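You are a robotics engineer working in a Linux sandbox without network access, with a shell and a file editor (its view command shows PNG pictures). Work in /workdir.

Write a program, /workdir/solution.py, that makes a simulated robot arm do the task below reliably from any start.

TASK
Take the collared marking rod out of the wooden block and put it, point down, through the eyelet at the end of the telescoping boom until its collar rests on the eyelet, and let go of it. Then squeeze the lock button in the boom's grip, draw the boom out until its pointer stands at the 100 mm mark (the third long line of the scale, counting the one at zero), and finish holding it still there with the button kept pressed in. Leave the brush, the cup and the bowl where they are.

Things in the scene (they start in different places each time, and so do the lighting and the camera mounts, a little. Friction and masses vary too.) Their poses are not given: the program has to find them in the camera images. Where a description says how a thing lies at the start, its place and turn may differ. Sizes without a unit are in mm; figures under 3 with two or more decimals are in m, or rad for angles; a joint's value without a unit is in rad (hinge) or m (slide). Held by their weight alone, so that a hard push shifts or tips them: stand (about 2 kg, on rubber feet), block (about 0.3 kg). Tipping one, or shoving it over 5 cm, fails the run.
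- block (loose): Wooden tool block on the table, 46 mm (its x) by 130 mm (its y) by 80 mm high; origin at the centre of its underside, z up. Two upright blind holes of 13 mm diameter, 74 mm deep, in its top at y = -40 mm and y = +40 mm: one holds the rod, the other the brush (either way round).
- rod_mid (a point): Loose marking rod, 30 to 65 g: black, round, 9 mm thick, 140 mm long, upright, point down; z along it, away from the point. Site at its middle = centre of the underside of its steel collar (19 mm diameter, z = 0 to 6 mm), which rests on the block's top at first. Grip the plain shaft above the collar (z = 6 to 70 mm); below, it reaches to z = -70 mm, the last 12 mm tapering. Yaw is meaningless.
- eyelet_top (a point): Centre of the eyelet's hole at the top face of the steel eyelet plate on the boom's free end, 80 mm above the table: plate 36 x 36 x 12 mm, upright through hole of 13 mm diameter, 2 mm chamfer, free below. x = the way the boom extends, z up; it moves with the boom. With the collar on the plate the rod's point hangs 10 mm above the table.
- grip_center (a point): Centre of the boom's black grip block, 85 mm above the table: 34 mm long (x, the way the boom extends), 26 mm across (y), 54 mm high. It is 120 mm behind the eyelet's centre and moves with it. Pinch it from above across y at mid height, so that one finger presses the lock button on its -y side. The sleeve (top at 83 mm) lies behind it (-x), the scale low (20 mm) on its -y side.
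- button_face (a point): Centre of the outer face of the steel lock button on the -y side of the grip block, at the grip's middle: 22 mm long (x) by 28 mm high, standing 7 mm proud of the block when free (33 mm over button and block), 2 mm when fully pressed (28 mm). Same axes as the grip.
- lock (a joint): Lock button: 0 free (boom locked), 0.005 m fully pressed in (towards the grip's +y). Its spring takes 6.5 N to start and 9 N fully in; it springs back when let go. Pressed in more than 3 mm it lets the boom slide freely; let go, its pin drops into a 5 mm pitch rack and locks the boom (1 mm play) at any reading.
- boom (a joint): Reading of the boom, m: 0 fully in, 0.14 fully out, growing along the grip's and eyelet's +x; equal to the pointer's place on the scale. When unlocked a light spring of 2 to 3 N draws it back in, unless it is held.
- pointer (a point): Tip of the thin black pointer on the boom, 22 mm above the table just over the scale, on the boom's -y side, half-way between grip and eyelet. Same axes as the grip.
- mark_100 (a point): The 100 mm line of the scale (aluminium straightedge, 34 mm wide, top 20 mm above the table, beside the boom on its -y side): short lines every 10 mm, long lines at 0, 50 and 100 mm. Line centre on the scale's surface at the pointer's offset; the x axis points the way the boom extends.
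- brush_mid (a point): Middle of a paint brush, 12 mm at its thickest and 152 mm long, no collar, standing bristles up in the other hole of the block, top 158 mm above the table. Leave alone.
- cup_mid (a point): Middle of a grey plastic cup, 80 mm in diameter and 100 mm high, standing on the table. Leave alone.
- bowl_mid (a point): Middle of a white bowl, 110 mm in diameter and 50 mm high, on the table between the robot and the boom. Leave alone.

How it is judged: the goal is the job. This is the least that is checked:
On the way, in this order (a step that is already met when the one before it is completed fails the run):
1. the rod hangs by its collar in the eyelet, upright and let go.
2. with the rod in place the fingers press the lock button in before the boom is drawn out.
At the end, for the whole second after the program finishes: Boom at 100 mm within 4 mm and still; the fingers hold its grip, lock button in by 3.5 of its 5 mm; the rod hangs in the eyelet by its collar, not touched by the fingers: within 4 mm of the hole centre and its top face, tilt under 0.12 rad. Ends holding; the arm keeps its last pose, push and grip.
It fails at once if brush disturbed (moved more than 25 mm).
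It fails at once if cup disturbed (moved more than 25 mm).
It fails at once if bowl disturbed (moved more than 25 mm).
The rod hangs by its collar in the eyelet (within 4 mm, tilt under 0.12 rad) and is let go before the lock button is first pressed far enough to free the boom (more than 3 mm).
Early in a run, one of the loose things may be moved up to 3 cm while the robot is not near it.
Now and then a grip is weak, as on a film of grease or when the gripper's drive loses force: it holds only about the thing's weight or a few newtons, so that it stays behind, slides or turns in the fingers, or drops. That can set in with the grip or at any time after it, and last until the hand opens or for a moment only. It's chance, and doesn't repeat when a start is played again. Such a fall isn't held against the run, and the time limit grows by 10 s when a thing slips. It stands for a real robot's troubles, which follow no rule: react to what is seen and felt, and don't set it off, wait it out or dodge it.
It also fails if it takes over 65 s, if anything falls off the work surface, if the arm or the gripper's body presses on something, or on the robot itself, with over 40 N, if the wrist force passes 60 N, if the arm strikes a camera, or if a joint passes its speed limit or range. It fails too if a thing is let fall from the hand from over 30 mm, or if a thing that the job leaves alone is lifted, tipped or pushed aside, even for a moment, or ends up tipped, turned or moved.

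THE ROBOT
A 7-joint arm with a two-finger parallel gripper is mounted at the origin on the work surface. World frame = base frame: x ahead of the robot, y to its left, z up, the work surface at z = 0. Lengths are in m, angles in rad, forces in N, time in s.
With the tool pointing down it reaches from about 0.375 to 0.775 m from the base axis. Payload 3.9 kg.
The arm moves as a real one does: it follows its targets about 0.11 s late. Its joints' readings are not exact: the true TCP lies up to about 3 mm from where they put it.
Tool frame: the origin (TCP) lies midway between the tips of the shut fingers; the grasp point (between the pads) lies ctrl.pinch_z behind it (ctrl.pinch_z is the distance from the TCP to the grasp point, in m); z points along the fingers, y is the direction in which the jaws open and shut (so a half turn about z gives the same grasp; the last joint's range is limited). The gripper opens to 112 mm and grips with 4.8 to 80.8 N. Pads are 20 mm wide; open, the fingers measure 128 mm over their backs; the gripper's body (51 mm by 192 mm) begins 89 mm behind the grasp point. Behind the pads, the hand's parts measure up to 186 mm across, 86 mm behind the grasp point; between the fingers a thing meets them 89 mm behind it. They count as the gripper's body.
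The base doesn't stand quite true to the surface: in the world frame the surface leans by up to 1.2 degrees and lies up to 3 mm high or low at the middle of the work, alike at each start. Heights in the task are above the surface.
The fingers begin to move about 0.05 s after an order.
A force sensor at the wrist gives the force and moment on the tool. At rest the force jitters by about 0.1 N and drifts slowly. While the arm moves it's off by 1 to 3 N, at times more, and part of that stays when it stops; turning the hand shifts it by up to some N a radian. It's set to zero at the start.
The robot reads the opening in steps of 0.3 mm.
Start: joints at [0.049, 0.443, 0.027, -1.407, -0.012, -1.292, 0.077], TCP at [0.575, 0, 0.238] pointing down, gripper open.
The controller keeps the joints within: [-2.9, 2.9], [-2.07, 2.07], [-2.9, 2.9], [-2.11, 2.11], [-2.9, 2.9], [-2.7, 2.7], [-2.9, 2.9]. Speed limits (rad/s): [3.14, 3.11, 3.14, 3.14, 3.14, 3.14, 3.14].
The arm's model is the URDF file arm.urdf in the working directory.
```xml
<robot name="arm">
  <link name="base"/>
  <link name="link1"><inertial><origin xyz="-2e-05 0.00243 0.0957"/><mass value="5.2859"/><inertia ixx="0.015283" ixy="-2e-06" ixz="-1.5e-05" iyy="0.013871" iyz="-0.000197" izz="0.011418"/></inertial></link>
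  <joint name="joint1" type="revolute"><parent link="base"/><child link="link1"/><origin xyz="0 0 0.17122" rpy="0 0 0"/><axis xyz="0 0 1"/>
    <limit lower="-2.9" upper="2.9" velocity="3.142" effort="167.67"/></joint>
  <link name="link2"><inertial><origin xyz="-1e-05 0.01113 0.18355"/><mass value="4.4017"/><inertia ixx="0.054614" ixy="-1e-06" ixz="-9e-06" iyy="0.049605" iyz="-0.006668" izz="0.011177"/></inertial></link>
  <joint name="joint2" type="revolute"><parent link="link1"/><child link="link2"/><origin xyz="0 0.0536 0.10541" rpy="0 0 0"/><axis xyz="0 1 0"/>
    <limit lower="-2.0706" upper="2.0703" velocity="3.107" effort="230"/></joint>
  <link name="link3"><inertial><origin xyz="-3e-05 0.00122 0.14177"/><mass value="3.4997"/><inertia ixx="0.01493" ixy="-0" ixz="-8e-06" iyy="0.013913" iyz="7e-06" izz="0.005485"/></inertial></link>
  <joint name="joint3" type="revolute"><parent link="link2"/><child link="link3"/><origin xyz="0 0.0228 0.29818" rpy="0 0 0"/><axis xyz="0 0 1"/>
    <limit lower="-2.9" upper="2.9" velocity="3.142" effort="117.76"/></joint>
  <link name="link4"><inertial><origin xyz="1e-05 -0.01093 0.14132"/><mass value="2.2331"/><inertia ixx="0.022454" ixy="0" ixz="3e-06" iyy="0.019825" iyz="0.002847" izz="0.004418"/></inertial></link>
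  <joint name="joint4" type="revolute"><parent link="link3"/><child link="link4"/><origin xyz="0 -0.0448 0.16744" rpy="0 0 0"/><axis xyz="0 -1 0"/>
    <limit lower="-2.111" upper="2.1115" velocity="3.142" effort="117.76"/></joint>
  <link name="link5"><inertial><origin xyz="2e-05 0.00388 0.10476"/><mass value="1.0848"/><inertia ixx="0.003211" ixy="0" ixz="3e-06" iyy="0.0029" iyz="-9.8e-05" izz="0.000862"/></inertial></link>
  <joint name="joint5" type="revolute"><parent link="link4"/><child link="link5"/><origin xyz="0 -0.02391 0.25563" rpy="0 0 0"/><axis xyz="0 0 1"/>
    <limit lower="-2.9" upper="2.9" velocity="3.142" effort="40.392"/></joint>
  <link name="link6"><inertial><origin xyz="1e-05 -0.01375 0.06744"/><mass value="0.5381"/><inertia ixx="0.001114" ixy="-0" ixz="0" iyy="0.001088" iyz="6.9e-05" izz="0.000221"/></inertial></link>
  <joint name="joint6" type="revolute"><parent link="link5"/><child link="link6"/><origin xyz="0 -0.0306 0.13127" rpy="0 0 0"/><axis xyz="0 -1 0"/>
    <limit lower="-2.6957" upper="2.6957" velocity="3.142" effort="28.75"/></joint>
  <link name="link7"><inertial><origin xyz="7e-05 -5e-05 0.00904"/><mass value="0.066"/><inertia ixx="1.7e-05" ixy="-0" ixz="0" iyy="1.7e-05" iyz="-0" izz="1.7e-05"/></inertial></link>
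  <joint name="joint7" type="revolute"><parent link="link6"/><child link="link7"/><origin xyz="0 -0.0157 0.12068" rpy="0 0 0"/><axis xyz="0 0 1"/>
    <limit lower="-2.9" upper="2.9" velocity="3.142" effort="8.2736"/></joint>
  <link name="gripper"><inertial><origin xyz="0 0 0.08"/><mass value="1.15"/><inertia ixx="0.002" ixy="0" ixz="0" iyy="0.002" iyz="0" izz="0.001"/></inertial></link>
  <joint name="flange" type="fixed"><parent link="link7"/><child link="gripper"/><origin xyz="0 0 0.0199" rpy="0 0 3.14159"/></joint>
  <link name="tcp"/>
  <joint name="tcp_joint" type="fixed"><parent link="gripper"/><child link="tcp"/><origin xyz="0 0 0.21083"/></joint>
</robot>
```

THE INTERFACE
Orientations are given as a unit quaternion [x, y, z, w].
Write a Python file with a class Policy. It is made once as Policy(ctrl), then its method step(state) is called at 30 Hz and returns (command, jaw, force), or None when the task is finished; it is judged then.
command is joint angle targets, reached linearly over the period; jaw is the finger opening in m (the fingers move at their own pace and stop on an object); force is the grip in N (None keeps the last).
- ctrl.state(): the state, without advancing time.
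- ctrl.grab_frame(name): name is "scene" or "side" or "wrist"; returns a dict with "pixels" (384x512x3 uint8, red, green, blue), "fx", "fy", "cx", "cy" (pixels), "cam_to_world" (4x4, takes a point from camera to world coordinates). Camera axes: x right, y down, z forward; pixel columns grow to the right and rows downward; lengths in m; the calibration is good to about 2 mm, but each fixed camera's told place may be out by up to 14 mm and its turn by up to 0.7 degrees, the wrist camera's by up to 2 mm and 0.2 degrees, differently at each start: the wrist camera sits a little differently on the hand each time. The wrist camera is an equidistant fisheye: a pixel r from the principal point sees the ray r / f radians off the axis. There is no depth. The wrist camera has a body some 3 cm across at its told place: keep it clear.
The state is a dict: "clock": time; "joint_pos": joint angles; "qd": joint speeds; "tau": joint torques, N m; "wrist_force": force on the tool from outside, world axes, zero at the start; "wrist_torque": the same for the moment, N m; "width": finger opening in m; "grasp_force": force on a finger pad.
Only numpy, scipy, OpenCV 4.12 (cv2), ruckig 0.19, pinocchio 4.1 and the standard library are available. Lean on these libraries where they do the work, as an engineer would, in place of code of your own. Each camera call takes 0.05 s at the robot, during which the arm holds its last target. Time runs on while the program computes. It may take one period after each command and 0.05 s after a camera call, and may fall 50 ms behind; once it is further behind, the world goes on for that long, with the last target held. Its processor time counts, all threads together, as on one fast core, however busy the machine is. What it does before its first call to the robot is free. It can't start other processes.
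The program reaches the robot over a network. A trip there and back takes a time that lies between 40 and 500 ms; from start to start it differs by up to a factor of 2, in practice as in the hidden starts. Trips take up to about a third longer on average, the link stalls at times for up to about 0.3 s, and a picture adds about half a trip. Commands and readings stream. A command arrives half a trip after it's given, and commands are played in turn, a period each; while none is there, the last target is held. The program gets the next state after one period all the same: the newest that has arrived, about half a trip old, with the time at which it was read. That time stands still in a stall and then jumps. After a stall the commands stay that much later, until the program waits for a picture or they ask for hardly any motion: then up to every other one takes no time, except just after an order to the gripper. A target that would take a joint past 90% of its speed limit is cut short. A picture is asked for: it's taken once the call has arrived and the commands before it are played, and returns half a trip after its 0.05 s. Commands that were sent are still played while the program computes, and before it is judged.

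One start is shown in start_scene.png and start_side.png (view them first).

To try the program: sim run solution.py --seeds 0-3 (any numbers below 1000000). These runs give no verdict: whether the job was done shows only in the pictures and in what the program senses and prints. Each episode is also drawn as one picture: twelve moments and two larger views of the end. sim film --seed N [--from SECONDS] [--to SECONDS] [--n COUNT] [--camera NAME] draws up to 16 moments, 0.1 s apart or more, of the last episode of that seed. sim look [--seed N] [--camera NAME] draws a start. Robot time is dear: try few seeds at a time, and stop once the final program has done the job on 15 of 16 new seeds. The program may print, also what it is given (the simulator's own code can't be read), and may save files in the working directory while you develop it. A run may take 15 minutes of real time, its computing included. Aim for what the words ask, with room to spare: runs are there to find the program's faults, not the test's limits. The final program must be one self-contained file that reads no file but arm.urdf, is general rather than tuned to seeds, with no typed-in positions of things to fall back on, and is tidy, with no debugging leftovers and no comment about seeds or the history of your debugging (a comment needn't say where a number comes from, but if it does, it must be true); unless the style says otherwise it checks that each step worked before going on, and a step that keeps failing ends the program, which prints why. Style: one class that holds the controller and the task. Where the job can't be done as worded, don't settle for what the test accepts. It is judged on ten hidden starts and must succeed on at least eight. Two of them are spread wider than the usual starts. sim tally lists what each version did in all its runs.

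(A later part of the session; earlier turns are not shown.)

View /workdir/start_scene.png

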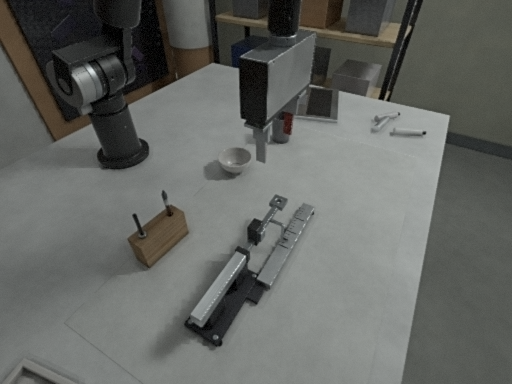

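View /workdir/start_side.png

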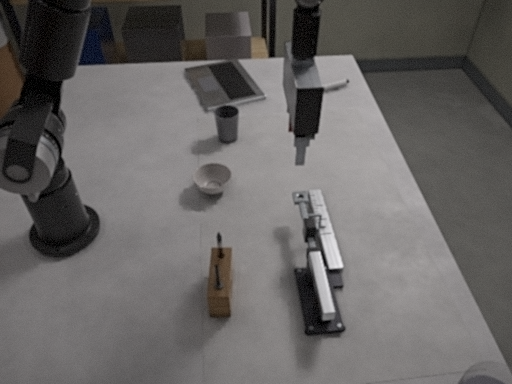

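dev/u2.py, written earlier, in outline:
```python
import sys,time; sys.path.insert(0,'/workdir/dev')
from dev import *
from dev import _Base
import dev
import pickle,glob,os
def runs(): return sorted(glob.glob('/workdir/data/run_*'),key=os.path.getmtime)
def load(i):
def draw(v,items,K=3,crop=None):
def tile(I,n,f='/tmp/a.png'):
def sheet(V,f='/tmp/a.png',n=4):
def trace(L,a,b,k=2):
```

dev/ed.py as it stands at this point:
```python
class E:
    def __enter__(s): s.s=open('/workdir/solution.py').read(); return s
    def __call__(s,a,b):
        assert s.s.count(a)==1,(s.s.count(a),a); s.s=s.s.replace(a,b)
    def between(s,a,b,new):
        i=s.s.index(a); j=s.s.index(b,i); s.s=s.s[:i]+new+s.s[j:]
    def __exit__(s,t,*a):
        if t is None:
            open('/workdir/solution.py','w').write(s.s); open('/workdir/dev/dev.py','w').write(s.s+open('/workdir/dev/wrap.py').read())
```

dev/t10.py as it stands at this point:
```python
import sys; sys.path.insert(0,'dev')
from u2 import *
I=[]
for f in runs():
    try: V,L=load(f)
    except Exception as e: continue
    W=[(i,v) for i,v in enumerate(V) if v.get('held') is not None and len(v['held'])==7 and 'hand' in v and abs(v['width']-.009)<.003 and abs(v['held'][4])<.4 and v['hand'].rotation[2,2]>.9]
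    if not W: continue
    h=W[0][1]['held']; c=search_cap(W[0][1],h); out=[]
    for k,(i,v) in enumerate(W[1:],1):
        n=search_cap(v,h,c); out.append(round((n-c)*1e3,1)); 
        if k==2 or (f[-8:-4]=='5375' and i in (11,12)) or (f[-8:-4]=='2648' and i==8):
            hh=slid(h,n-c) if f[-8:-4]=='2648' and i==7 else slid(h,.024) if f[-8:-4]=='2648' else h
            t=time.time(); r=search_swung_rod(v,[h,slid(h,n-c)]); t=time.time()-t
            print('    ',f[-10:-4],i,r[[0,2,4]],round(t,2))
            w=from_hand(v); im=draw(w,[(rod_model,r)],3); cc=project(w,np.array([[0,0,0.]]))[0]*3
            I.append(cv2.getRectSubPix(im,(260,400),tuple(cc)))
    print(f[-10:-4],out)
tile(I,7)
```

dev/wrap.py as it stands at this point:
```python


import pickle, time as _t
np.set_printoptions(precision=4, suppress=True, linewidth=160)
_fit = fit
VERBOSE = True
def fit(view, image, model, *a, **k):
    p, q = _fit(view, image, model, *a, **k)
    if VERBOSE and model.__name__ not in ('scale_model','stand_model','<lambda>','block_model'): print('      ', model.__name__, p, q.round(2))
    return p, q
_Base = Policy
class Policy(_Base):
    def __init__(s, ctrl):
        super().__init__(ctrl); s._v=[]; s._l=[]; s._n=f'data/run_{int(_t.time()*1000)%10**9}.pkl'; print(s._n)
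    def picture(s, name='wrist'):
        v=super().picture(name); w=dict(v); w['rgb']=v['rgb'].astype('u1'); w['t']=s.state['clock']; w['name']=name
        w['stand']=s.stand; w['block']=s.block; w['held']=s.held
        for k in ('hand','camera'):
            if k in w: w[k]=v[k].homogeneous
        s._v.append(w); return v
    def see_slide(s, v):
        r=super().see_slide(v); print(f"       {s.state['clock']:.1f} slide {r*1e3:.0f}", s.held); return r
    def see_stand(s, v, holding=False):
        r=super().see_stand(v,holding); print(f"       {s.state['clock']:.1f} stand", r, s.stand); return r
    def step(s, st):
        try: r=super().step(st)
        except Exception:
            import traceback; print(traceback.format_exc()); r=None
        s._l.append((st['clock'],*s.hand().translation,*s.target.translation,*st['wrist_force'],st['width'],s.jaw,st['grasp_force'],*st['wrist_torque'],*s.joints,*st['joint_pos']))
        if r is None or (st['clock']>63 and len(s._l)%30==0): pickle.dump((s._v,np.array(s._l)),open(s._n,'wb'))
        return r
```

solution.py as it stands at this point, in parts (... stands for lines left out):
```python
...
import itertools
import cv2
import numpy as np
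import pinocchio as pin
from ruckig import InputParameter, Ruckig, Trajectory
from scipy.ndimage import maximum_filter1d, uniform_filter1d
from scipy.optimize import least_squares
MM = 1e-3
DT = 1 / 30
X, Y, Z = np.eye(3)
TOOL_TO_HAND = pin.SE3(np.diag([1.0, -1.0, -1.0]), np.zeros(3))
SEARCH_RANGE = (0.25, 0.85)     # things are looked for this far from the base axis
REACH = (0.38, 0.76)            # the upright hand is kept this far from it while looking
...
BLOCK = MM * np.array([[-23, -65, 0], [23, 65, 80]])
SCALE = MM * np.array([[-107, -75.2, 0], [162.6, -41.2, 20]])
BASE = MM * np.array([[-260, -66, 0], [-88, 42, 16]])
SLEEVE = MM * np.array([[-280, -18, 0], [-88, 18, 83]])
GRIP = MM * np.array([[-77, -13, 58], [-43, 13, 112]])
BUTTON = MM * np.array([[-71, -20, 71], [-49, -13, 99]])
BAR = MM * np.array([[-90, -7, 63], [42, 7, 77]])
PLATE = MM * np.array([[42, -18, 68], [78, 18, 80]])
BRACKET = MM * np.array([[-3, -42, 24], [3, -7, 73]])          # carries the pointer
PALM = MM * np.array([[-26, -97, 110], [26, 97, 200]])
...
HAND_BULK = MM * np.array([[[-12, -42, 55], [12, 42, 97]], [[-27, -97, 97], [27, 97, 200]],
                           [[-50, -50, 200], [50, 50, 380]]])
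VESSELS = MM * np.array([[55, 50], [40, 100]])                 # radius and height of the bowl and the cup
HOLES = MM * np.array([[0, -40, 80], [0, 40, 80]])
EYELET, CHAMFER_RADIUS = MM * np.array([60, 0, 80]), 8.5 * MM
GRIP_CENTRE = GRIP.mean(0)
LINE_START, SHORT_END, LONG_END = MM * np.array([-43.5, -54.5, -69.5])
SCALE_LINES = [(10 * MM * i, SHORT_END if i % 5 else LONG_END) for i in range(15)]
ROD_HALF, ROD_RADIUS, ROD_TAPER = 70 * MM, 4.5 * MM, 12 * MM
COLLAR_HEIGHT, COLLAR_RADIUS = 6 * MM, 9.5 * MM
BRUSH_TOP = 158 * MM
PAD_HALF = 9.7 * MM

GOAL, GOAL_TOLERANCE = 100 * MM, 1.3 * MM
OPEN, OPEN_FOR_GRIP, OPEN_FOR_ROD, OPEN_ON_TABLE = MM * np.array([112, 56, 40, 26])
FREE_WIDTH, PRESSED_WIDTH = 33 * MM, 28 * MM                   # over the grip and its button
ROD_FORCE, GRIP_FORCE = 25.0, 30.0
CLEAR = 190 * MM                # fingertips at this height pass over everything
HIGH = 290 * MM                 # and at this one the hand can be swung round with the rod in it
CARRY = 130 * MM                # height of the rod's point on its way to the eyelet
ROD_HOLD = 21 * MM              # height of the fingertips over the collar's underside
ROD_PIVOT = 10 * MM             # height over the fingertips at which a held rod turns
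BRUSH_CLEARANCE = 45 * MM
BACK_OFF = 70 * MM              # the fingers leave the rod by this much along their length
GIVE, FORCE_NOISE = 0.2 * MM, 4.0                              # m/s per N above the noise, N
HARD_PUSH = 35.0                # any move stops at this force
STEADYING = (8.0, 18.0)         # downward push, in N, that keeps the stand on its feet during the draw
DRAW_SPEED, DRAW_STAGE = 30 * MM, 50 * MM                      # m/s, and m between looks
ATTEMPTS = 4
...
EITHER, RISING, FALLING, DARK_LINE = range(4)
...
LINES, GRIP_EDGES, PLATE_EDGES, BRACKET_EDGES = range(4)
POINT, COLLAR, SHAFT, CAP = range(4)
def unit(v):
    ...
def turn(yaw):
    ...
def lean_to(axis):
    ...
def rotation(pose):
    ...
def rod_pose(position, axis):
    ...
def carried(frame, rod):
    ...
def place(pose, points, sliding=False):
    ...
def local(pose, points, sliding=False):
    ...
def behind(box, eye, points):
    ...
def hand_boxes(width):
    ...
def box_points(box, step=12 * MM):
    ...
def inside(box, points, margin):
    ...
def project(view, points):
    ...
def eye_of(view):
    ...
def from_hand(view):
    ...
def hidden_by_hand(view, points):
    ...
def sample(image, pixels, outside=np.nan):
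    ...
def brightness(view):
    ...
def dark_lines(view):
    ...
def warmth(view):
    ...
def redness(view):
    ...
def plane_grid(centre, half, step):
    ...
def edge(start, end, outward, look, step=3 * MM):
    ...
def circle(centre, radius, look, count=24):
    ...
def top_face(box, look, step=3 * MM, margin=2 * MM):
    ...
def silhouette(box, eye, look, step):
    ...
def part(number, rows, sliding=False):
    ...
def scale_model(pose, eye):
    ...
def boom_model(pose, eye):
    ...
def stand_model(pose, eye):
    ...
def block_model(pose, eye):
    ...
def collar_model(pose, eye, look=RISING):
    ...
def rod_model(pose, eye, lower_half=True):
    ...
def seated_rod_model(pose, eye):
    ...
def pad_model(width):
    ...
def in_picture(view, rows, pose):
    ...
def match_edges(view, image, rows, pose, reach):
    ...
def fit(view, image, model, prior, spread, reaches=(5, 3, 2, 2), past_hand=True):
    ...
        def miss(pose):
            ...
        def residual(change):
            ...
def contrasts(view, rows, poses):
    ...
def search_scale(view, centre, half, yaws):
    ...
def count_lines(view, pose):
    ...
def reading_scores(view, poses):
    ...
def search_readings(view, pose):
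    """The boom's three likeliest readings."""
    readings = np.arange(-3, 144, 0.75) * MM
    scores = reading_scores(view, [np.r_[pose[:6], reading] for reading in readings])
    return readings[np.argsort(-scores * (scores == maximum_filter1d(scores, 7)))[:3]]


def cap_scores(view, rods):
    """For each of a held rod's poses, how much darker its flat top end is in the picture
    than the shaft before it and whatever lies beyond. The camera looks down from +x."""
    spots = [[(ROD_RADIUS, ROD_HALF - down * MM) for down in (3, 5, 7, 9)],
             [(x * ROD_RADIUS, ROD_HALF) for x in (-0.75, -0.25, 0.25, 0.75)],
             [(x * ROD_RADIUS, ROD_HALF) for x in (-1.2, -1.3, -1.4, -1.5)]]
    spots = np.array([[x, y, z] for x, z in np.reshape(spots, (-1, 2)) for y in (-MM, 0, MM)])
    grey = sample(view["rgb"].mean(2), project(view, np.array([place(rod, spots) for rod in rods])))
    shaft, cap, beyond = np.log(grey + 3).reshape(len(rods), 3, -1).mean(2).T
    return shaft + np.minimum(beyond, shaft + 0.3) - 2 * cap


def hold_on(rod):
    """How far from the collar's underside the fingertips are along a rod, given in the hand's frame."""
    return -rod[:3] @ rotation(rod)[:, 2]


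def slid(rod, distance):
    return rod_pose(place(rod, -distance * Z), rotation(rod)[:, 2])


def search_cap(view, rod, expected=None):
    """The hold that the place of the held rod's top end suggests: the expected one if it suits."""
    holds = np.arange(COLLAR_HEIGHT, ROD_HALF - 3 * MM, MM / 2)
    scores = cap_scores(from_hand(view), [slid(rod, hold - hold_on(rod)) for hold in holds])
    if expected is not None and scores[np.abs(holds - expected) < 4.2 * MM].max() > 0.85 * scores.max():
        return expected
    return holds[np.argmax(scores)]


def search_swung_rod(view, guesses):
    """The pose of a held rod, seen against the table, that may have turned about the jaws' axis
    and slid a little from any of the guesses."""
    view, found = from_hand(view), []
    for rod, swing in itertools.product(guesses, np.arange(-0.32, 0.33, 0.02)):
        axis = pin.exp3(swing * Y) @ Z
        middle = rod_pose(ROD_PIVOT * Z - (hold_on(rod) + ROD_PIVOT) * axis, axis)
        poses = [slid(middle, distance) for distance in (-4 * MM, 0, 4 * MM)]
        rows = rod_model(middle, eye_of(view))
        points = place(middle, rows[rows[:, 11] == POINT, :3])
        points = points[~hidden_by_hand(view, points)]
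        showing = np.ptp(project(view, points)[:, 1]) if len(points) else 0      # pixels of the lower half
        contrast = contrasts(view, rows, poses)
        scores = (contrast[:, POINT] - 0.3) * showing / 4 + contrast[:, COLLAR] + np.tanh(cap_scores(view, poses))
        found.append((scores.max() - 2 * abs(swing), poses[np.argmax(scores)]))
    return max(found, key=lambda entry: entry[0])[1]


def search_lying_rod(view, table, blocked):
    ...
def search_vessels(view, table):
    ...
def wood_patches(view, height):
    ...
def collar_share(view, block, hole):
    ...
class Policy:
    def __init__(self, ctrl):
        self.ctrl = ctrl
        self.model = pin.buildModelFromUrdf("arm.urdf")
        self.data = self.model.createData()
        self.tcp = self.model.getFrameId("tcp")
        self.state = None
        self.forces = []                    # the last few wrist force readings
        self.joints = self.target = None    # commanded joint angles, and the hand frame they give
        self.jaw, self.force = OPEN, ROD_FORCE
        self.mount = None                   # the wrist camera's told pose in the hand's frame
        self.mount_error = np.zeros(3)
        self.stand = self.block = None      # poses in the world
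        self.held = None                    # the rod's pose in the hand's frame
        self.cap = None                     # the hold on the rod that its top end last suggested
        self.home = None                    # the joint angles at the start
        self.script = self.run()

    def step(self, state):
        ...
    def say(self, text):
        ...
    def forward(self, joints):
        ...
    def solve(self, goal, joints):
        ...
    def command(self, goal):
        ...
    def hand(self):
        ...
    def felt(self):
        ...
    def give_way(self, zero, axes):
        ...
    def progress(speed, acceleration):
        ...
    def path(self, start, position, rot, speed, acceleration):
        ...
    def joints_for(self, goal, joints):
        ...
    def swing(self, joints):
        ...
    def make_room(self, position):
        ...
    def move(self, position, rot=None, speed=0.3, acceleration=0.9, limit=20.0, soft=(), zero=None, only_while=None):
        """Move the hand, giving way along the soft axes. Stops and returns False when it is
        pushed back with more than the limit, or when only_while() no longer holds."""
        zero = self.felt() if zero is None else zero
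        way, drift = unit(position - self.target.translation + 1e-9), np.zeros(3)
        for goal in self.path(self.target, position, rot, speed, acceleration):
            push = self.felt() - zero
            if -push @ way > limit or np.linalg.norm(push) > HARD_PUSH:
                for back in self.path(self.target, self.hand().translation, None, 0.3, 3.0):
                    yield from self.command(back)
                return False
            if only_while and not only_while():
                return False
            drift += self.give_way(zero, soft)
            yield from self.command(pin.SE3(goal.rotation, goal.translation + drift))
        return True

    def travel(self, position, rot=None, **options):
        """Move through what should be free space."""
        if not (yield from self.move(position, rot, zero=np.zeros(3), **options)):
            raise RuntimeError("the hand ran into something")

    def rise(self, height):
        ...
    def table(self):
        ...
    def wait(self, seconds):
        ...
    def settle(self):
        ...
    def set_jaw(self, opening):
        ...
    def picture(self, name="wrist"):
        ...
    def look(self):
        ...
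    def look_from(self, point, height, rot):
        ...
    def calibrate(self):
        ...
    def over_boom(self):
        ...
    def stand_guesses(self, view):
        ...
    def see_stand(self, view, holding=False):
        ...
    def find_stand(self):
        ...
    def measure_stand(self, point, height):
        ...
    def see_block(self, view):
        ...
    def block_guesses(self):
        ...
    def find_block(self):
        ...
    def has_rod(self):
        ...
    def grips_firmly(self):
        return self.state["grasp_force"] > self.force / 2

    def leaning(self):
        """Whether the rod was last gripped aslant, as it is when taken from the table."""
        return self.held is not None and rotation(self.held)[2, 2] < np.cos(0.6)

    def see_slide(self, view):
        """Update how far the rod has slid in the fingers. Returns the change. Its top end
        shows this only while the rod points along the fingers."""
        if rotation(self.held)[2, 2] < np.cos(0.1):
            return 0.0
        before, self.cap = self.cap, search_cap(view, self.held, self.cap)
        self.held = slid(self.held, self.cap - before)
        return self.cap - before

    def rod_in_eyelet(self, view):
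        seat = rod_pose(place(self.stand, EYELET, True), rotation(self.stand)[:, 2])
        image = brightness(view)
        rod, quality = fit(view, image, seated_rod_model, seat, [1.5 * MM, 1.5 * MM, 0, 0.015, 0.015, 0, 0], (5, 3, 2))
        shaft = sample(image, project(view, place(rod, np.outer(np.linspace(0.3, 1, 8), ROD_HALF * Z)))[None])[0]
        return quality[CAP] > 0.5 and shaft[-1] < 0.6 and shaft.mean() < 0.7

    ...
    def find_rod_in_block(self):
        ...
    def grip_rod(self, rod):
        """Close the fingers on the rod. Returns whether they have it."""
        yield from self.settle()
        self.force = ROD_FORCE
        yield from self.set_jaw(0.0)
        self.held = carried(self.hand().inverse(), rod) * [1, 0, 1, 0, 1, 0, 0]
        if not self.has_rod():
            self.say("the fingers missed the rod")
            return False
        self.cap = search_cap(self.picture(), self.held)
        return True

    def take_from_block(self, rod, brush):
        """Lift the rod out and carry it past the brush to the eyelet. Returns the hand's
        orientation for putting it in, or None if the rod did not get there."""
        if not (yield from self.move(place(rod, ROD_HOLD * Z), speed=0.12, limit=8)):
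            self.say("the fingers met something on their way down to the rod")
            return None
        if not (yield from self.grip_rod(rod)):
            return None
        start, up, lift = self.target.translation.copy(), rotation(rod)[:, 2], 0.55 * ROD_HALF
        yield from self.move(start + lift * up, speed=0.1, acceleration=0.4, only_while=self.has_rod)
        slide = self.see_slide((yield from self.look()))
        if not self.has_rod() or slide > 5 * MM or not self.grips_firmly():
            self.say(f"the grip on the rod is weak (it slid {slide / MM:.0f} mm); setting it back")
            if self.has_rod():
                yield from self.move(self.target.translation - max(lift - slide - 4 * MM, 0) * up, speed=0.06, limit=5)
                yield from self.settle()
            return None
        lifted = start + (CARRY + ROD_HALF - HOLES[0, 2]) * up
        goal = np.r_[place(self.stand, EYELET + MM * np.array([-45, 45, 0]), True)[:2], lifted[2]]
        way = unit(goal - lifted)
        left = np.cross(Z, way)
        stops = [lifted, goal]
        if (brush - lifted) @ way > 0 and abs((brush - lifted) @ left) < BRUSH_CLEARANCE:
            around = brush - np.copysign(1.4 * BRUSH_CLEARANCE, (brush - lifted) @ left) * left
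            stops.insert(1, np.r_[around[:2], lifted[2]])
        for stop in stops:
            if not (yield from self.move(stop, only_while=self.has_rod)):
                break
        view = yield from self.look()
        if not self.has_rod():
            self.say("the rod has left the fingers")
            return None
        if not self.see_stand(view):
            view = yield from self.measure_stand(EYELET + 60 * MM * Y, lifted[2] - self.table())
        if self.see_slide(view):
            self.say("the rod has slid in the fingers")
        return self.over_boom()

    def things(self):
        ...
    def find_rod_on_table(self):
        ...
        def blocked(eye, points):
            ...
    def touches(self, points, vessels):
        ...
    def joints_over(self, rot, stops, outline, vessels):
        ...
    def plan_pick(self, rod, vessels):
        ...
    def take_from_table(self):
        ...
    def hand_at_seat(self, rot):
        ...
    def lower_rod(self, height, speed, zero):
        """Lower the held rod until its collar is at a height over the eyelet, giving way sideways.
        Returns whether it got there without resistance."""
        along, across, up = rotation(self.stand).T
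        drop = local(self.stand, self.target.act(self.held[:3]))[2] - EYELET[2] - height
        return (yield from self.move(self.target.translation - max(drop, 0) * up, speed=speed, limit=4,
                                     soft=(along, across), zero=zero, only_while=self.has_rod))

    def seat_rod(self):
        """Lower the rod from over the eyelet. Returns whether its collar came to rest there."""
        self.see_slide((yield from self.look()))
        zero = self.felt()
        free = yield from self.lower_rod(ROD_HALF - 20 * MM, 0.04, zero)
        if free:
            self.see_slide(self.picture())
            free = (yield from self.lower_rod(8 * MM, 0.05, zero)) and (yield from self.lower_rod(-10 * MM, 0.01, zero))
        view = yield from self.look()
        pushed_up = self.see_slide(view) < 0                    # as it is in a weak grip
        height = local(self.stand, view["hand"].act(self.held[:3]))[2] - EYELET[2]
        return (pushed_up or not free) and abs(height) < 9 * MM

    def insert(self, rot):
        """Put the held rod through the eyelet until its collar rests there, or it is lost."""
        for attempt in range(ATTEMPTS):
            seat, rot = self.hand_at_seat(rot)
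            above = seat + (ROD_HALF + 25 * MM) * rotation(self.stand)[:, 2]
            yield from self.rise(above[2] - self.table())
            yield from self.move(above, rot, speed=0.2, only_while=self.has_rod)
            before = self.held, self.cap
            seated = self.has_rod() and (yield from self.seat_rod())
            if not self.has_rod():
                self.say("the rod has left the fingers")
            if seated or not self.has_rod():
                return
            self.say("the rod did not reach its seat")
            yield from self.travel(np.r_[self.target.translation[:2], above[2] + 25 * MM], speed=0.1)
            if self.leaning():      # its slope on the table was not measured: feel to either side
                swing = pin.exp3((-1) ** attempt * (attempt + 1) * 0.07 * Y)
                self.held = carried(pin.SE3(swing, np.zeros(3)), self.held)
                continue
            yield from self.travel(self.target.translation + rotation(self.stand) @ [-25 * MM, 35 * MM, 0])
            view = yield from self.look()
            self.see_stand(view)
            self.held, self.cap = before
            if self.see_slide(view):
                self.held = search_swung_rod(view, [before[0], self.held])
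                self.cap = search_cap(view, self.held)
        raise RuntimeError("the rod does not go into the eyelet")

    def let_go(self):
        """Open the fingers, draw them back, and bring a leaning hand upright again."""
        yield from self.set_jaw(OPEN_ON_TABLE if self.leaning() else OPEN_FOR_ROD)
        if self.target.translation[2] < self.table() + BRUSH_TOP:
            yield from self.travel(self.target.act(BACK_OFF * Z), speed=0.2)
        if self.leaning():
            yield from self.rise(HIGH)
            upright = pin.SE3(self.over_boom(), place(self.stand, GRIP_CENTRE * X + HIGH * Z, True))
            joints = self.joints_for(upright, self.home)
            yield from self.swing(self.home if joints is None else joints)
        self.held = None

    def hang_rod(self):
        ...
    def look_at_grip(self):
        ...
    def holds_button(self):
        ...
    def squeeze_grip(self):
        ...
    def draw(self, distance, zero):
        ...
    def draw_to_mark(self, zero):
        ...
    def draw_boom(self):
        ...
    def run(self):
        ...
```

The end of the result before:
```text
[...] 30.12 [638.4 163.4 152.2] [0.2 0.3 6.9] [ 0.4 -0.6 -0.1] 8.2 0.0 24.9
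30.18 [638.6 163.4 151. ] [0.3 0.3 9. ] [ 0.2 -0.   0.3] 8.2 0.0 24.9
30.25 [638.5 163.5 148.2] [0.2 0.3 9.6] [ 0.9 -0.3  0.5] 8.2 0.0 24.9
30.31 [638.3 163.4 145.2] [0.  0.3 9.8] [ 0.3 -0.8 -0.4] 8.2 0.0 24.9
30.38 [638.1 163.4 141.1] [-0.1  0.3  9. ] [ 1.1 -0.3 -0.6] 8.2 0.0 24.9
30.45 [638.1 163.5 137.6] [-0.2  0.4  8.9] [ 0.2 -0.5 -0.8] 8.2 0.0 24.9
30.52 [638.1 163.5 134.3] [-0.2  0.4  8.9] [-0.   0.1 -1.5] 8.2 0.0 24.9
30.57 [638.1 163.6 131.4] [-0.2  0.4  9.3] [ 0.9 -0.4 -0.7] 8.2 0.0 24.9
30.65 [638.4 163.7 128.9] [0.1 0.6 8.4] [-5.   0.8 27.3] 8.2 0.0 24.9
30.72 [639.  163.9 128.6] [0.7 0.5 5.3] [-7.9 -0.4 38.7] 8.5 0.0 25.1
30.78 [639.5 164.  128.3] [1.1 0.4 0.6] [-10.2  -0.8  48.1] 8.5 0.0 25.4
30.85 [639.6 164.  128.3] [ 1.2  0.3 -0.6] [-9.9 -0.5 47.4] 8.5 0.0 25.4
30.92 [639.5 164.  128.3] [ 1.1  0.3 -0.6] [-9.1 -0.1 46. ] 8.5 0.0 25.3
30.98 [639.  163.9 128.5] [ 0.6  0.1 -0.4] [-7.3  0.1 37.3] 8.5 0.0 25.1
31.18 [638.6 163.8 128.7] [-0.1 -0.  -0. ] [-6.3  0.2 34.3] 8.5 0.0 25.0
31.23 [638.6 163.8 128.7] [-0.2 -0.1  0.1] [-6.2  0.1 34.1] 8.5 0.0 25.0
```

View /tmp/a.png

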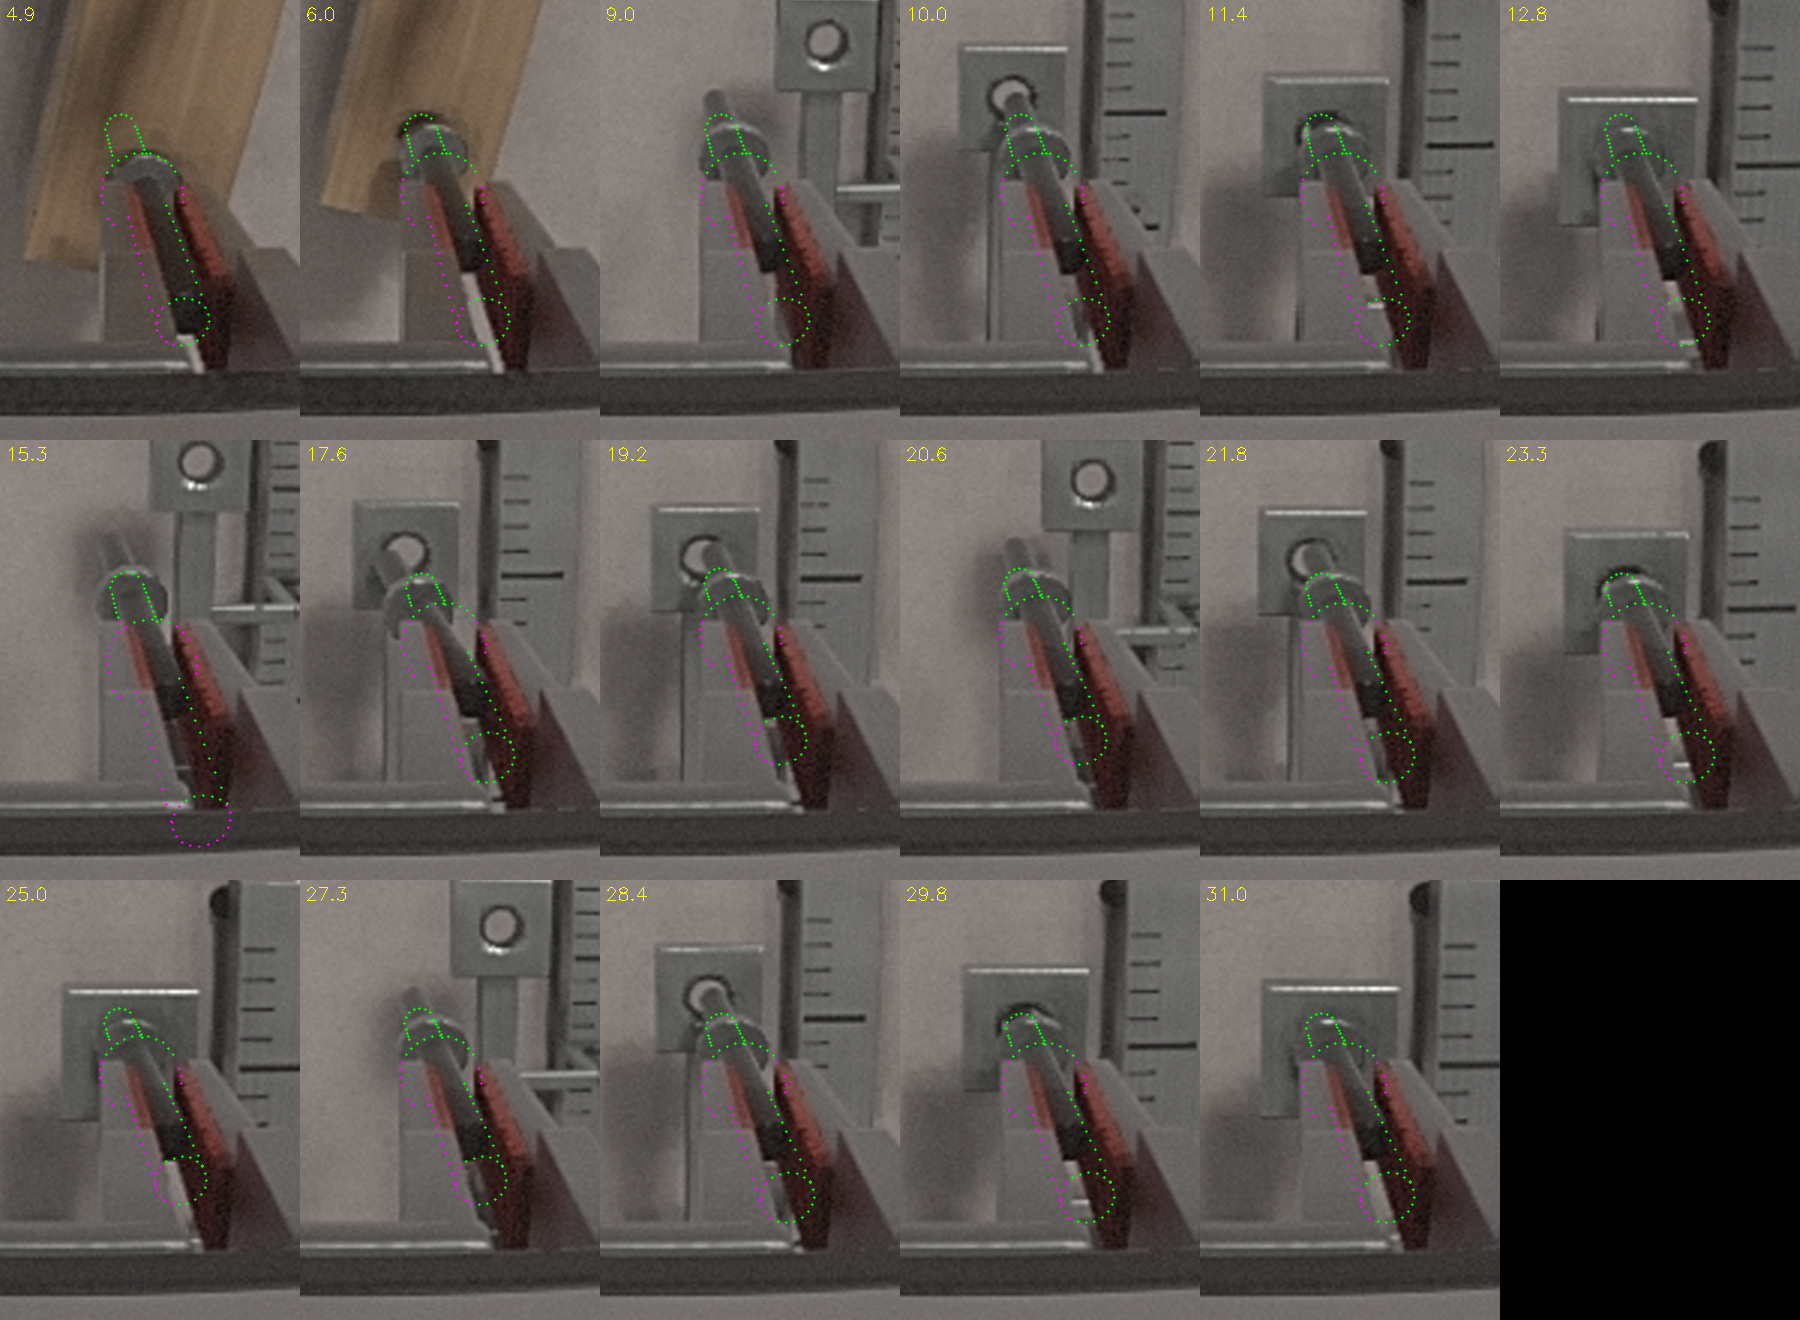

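```bash
cd /workdir; cat > dev/t15.py <<'EOF'
import sys; sys.path.insert(0,'dev')
from u2 import *
def profile(view):
    view=from_hand(view); z=np.arange(0,66.1,.5)*MM
    P=np.array([np.c_[0*z,0*z+y,z] for y in (-.5*MM,0,.5*MM)])
    return np.log(sample(view['rgb'].mean(2),project(view,P)).mean(0)+3)
if __name__=='__main__':
    T=[]
    for f in runs():
        try: V,L=load(f)
        except Exception as e: continue
        W=[v for v in V if v.get('held') is not None and len(v['held'])==7 and 'hand' in v and abs(v['width']-.009)<.003 and abs(v['held'][4])<.4 and v['hand'].rotation[2,2]>.9]
        if len(W)<2: continue
        im=np.full((190,280,3),255,'u1')
        for v,c in zip(W[:4],((0,0,0),(0,0,255),(0,200,0),(255,150,0))):
            p=profile(v); cv2.polylines(im,[np.c_[np.arange(len(p))*2,185-(p-2)*55].astype(int)],False,c)
        cv2.putText(im,f[-10:-4],(3,14),0,.5,(0,0,0)); im[-1]=0; im[:,-1]=0; T.append(im)
    tile(T,6)
EOF
python dev/t15.py
```

View /tmp/a.png

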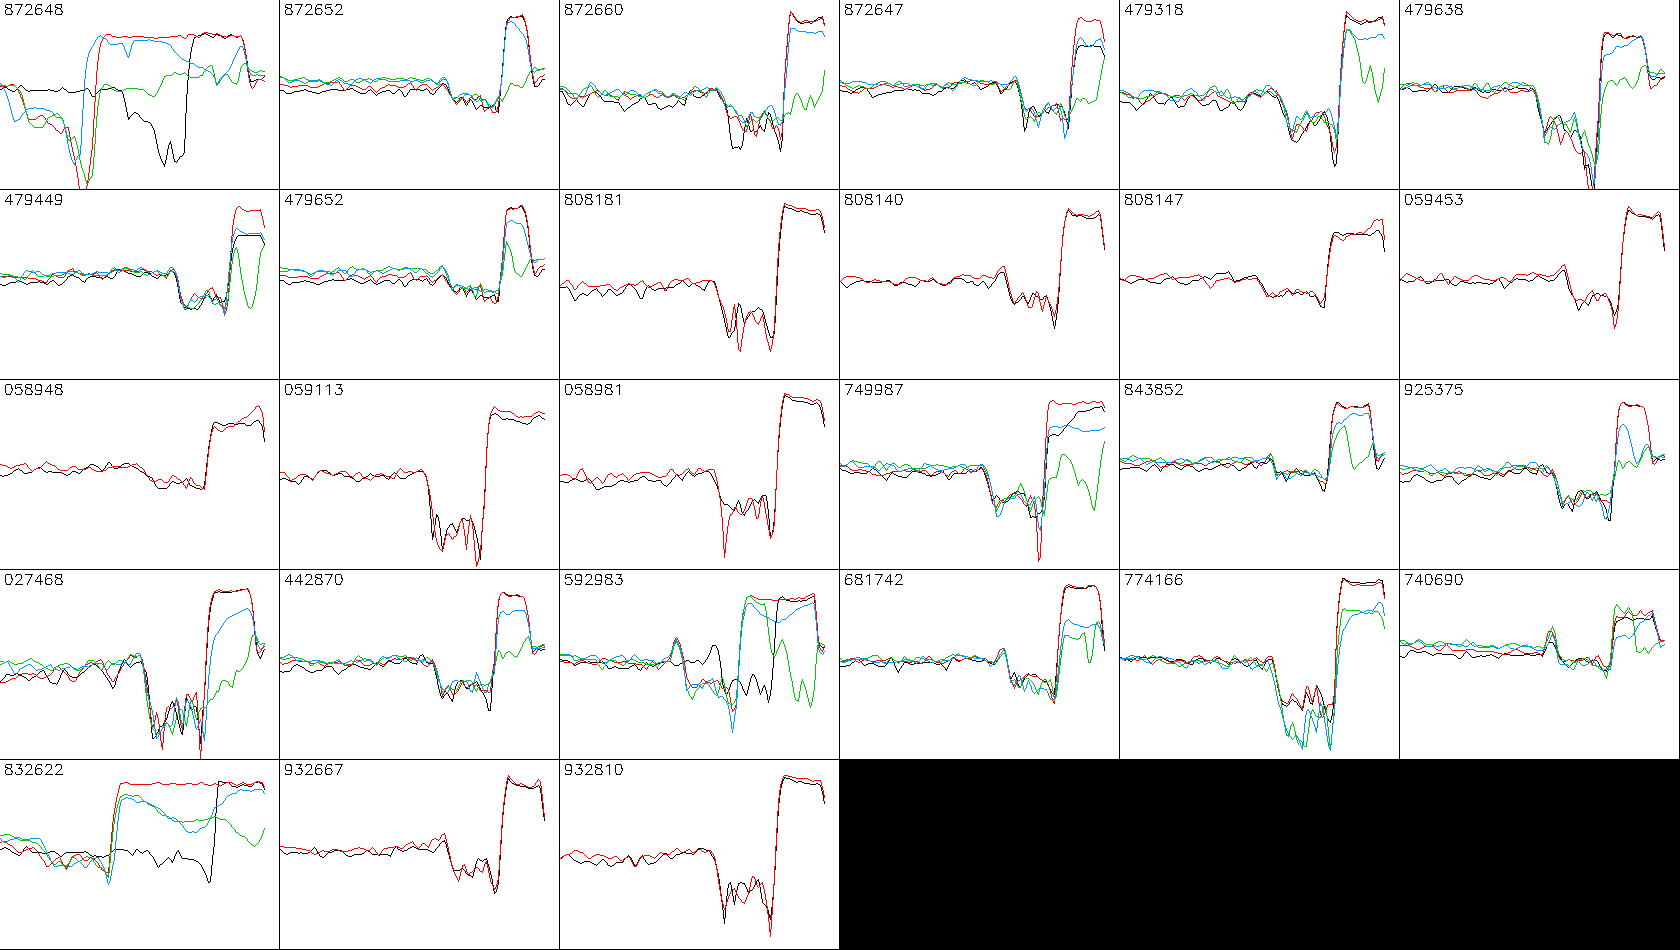

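```bash
cd /workdir/dev; python - <<'EOF'
from ed import E
with E() as e:
    e.between("def cap_scores(","def hold_on(",'''def rod_end(view):
    """How far over the fingertips the held, upright rod seems to end: the place along the gap
    between the fingers where its black gives way to the background."""
    heights = np.arange(0, 66, 0.5) * MM
    gap = np.array([np.outer(heights, Z) + y * Y for y in (-MM / 2, 0, MM / 2)])
    shade = np.log(sample(view["rgb"].mean(2), project(from_hand(view), gap)).mean(0) + 3)
    shade = uniform_filter1d(shade, 4)
    return heights[3 + np.argmax(shade[6:] - shade[:-6])]


''')
    e.between("def hold_on(","def slid(","")
    e.between("def search_cap(","def search_swung_rod(","")
    e("middle = rod_pose(ROD_PIVOT * Z - (hold_on(rod) + ROD_PIVOT) * axis, axis)",
      "middle = rod_pose(pivot - np.linalg.norm(pivot - rod[:3]) * axis, axis)")
    e("def search_swung_rod(view, guesses):","def search_swung_rod(view, guesses, pivot):")
    e("""    and slid a little from any of the guesses.""","""    through the pivot, and slid a little from any of the guesses.""")
    e("ROD_PIVOT = 10 * MM             # height over the fingertips at which a held rod turns\n","")
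    e("contrast[:, COLLAR] + np.tanh(cap_scores(view, poses))","contrast[:, COLLAR] + contrast[:, CAP]")
    e("""        self.cap = None                     # the hold on the rod that its top end last suggested
""","""        self.end = None                     # where the rod seemed to end when that pose was found
""")
    e.between("    def see_slide(","    def rod_in_eyelet","")
    e("        self.cap = search_cap(self.picture(), self.held)\n","")
    e("""        start, up, lift = self.target""","""        self.end = rod_end(self.picture())
        start, up, lift = self.target""")
    e("slide = self.see_slide((yield from self.look()))","slide = self.end - rod_end((yield from self.look()))")
    e("""            view = yield from self.measure_stand(EYELET + 60 * MM * Y, lifted[2] - self.table())
        if self.see_slide(view):
            self.say("the rod has slid in the fingers")
""","""            yield from self.measure_stand(EYELET + 60 * MM * Y, lifted[2] - self.table())
""")
    e.between("    def seat_rod(","    def let_go",'''    def seat_rod(self):
        """Lower the rod from over the eyelet until something stops it. Returns whether that was
        the collar, which arrives early if the rod has slid down between upright fingers."""
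        yield from self.settle()
        zero = self.felt()
        for height, speed in ((ROD_HALF + 5 * MM, 0.04), (8 * MM, 0.028), (-9 * MM, 0.01)):
            if not (yield from self.lower_rod(height, speed, zero)):
                break
        yield from self.settle()
        height = local(self.stand, self.hand().act(self.held[:3]))[2] - EYELET[2]
        return height < (12 * MM if self.leaning() else ROD_HALF - 18 * MM)

    def insert(self, rot):
        """Put the held rod through the eyelet until its collar rests there, or it is lost."""
        for attempt in range(ATTEMPTS):
            seat, rot = self.hand_at_seat(rot)
            above = seat + (CARRY + ROD_HALF - EYELET[2]) * rotation(self.stand)[:, 2]
            yield from self.move(above, rot, speed=0.2, only_while=self.has_rod)
            seated = self.has_rod() and (yield from self.seat_rod())
            if not self.has_rod():
                self.say("the rod has left the fingers")
            if seated or not self.has_rod():
                return
            self.say("the rod stopped short of its seat")
            yield from self.travel(np.r_[self.target.translation[:2], above[2]], speed=0.1)
            if self.leaning():      # its slope on the table was not measured: feel to either side
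                swing = pin.exp3((-1) ** attempt * (attempt + 1) * 0.07 * Y)
                self.held = carried(pin.SE3(swing, np.zeros(3)), self.held)
                continue
            yield from self.travel(self.target.translation + rotation(self.stand) @ [-25 * MM, 35 * MM, 0])
            view = yield from self.look()
            self.see_stand(view)
            slide = self.end - rod_end(view)
            if abs(slide) > 3 * MM:
                self.held = search_swung_rod(view, [self.held, slid(self.held, slide)], self.ctrl.pinch_z * Z)
                self.end -= slide
        raise RuntimeError("the rod does not go into the eyelet")

''')
    e("""                for back in self.path(self.target, self.hand().translation, None, 0.3, 3.0):
                    yield from self.command(back)
                return False
""","""                yield from self.ease_off(way, zero)
                return False
""")
    e("    def travel(self",'''    def ease_off(self, way, zero):
        """Stop where the hand is, and back away for as long as it is pushed back hard."""
        for back in self.path(self.target, self.hand().translation, None, 0.3, 3.0):
            yield from self.command(back)
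        for _ in range(round(1.0 / DT)):
            if (zero - self.felt()) @ way < HARD_PUSH / 2:
                return
            yield from self.command(pin.SE3(self.target.rotation, self.target.translation - 0.005 * DT * way))

    def travel(self''')
    e("CARRY = 130 * MM                # height of the rod's point on its way to the eyelet",
      "CARRY = 130 * MM                # height of the carried rod's point: clear of the eyelet however far it slides")
EOF
python - <<'EOF'
import re
w=open('wrap.py').read(); w=re.sub(r"    def see_slide.*\n.*\n","",w)
w=w.replace("_Base = Policy","_re=rod_end\ndef rod_end(v):\n    r=_re(v)\n    if VERBOSE: print('       end',r)\n    return r\n_Base = Policy")
open('wrap.py','w').write(w); open('dev.py','w').write(open('../solution.py').read()+w)
EOF
cd ..; cat > dev/t10.py <<'EOF'
import sys; sys.path.insert(0,'dev')
from u2 import *
dev.VERBOSE=False
I=[]
for f in runs():
    try: V,L=load(f)
    except Exception as e: continue
    W=[(i,v) for i,v in enumerate(V) if v.get('held') is not None and len(v['held'])==7 and 'hand' in v and abs(v['width']-.009)<.003 and abs(v['held'][4])<.4 and v['hand'].rotation[2,2]>.9]
    if not W: continue
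    h=W[0][1]['held']; c=rod_end(W[0][1]); out=[]
    for k,(i,v) in enumerate(W[1:],1):
        n=rod_end(v); out.append(float(round((c-n)*1e3,1))); 
        if k==2 or (f[-8:-4]=='5375' and i in (11,12)) or (f[-8:-4]=='2622' and k==6):
            r=search_swung_rod(v,[h,slid(h,c-n)],.01*Z)
            print('    ',f[-10:-4],i,r[[0,2,4]])
    print(f[-10:-4],c,out)
EOF
python dev/t10.py
```

```text
     872648 7 [-0.     -0.0483  0.    ]
872648 0.047 [23.5, 23.0, 26.0]
     872652 7 [-0.     -0.0204  0.    ]
872652 0.056 [0.0, -6.0, 0.0]
     872660 7 [-0.     -0.0205  0.    ]
872660 0.0565 [0.0, -1.0, 0.0]
     872647 7 [ 0.0006 -0.019  -0.02  ]
872647 0.0585 [0.5, -5.5, 0.0]
     479318 7 [-0.     -0.0205  0.    ]
479318 0.0555 [0.0, 0.0, 0.0, 0.5, 0.0]
     479638 7 [-0.0014 -0.0247  0.04  ]
479638 0.05 [0.5, -0.5, 0.0, 0.5, 0.0]
     479449 7 [-0.     -0.0205  0.    ]
479449 0.0575 [-0.5, 0.0, 0.0, 0.0, 0.0]
     479652 7 [-0.     -0.0209  0.    ]
479652 0.056 [0.5, 0.5, 0.0, 0.5, 0.5]
808181 0.0545 [0.0]
808140 0.0555 [0.0]
808147 0.052000000000000005 [0.0]
059453 0.0555 [0.0]
058948 0.052000000000000005 [0.0]
059113 0.051500000000000004 [0.0]
058981 0.0545 [0.0]
     749987 8 [-0.     -0.0252  0.    ]
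749987 0.051500000000000004 [0.0, -12.5, 0.0, 0.0, -0.5]
     843852 7 [-0.     -0.0247  0.    ]
843852 0.0525 [-0.5, -0.5, -0.5, -0.5, -0.5]
     925375 7 [-0.0011 -0.017   0.04  ]
     925375 11 [ 0.0065 -0.0167 -0.24  ]
     925375 12 [ 0.006  -0.0127 -0.26  ]
925375 0.054 [0.0, 0.5, 0.5, -4.0, -6.5, -7.0, -7.0, -6.5, -7.0]
     027468 7 [-0.     -0.0245  0.    ]
027468 0.052000000000000005 [0.0, -10.0, -0.5, 0.5, 0.0]
     442870 7 [-0.0011 -0.017   0.04  ]
442870 0.054 [0.0, 0.5, 0.0, 0.0, -0.5]
     592983 8 [-0.     -0.0334  0.    ]
592983 0.054 [9.0, 9.0, 9.0, 9.0, 8.5]
     681742 7 [-0.     -0.0204  0.    ]
681742 0.055 [0.0, -0.5, 0.0, 0.0, 0.0]
     774166 7 [-0.     -0.0245  0.    ]
774166 0.0545 [0.0, 0.0, 0.0, -0.5, 0.0, 0.0, 0.0, 0.0]
     740690 7 [-0.     -0.0249  0.    ]
740690 0.0535 [0.0, 0.5, 0.0, 0.0, -0.5]
     832622 7 [-0.     -0.0506  0.    ]
     832622 11 [-0.0016 -0.0171  0.06  ]
832622 0.054 [25.5, 25.5, 24.5, 24.5, 22.0, 22.5, 23.5, 23.0, 22.5, 23.0, 23.5, 22.0, 21.5, 22.0, 22.0, 22.0]
932667 0.0555 [0.0]
932810 0.0545 [0.0]
```

```bash
cd /workdir/dev; python - <<'EOF'
from ed import E
with E() as e: e("slide > 5 * MM","slide > 3 * MM")
EOF
(cat dev.py; echo "MODE='slide'"; cat faults.py) > f_slide.py; (cat dev.py; echo "MODE='slide'"; sed 's/> .108/> .19/' faults.py) > f_late.py;  (cat dev.py; echo "MODE='miss'"; cat faults.py) > f_miss.py; cd ..
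sim run dev/f_slide.py --seeds 13 | grep -v model; sim run dev/f_late.py --seeds 13| grep -v model; sim run dev/f_miss.py --seeds 12| grep -v model
```

```text
seed 13: ran (37.61 s, 0.64 s of it while the program computed)
  peaks (forces smoothed over 0.04 s; joint_speed as a share of its limit): {'wrist_N': 20.89, 'joint_speed': 0.52}
  printed:
    data/run_221167348.pkl
           0.0 stand True [0.6337 0.0729 0.0023 0.01   0.0011 1.5044 0.0598]
           end 0.054
           end 0.029
      6.1 s  the grip on the rod is weak (it slid 25 mm); setting it back
           9.7 stand True [ 0.63    0.0443  0.006  -0.0063 -0.0016  1.5057  0.0588]
           10.8 stand True [ 0.6299  0.0446  0.0053 -0.0074 -0.0027  1.5045  0.0588]
           end 0.051000000000000004
           end 0.0505
           19.9 stand True [ 0.6306  0.0443  0.005  -0.0047 -0.004   1.504   0.0595]
           28.1 stand True [ 0.6297  0.0448  0.0057  0.0006 -0.0018  1.5042  0.059 ]
     28.1 s  the rod hangs in the eyelet
           32.3 stand True [ 0.6298  0.0447  0.0071 -0.0008  0.0098  1.51    0.0575]
           35.5 stand True [ 0.6294  0.0449  0.007  -0.0039  0.0061  1.5105  0.099 ]
           36.1 stand True [ 0.6293  0.045   0.007  -0.005   0.0043  1.5086  0.0988]
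     36.3 s  holding the boom at 98.8 mm, 27.8 mm open
seed 13 drawn, picture: /workdir/pics/film_42_13.png
1 run
seed 13: ran (47.36 s, 1.09 s of it while the program computed)
  peaks (forces smoothed over 0.04 s; joint_speed as a share of its limit): {'wrist_N': 29.14, 'joint_speed': 0.52}
  printed:
    data/run_221250623.pkl
           0.0 stand True [0.6337 0.0729 0.0023 0.01   0.0011 1.5044 0.0598]
           end 0.054
           end 0.054
      7.6 s  the rod has left the fingers
           9.9 stand True [ 0.6301  0.0443  0.0053 -0.0045 -0.0026  1.5054  0.0589]
           11.0 stand True [ 0.6299  0.0447  0.0049 -0.0037 -0.0023  1.5043  0.0594]
           end 0.051000000000000004
           end 0.051000000000000004
     17.1 s  the grip on the rod is weak (it slid 0 mm); setting it back
           20.9 stand True [ 0.6298  0.0447  0.0058 -0.0094 -0.0017  1.5033  0.0587]
           end 0.051000000000000004
           end 0.0505
           30.0 stand True [ 0.6304  0.0444  0.0055 -0.0025 -0.0026  1.5047  0.0589]
           37.8 stand True [ 0.6299  0.0446  0.0048 -0.0065 -0.003   1.5052  0.059 ]
     37.8 s  the rod hangs in the eyelet
           42.2 stand True [ 0.6299  0.0447  0.0067 -0.0001  0.0097  1.5105  0.0588]
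           45.0 stand True [ 0.6295  0.0448  0.007  -0.0013  0.0083  1.5107  0.0995]
           45.8 stand True [ 0.6296  0.0447  0.0069 -0.0016  0.0075  1.511   0.0995]
     46.0 s  holding the boom at 99.5 mm, 27.8 mm open
seed 13 drawn, picture: /workdir/pics/film_43_13.png
1 run
seed 12: ran (32.9 s, 0.93 s of it while the program computed)
  peaks (forces smoothed over 0.04 s; joint_speed as a share of its limit): {'wrist_N': 19.61, 'joint_speed': 0.56}
  printed:
    data/run_221322411.pkl
           0.0 stand True [ 0.6517 -0.0888  0.0046 -0.0119  0.0027  1.4561  0.0536]
           end 0.0535
           end 0.0535
           9.7 stand True [ 0.6399 -0.0804  0.0058  0.0016  0.0065  1.4574  0.0546]
     12.8 s  the rod stopped short of its seat
           14.6 stand True [ 0.6409 -0.0813  0.004   0.0005  0.0031  1.4607  0.0554]
           end 0.054
           22.9 stand True [ 0.6397 -0.0801  0.0068 -0.0109  0.0065  1.4563  0.0537]
     22.9 s  the rod hangs in the eyelet
           27.1 stand True [ 0.6401 -0.0806  0.007  -0.0032  0.0151  1.4612  0.0541]
           29.6 stand True [ 0.64   -0.0804  0.0076 -0.0153 -0.0014  1.4526  0.0982]
           30.5 stand True [ 0.64   -0.0804  0.0074 -0.0149 -0.0015  1.4521  0.1   ]
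           31.2 stand True [ 0.6401 -0.0805  0.0073 -0.0126 -0.0018  1.4536  0.1001]
     31.4 s  holding the boom at 100.1 mm, 27.8 mm open
seed 12 drawn, picture: /workdir/pics/film_44_12.png
1 run
```

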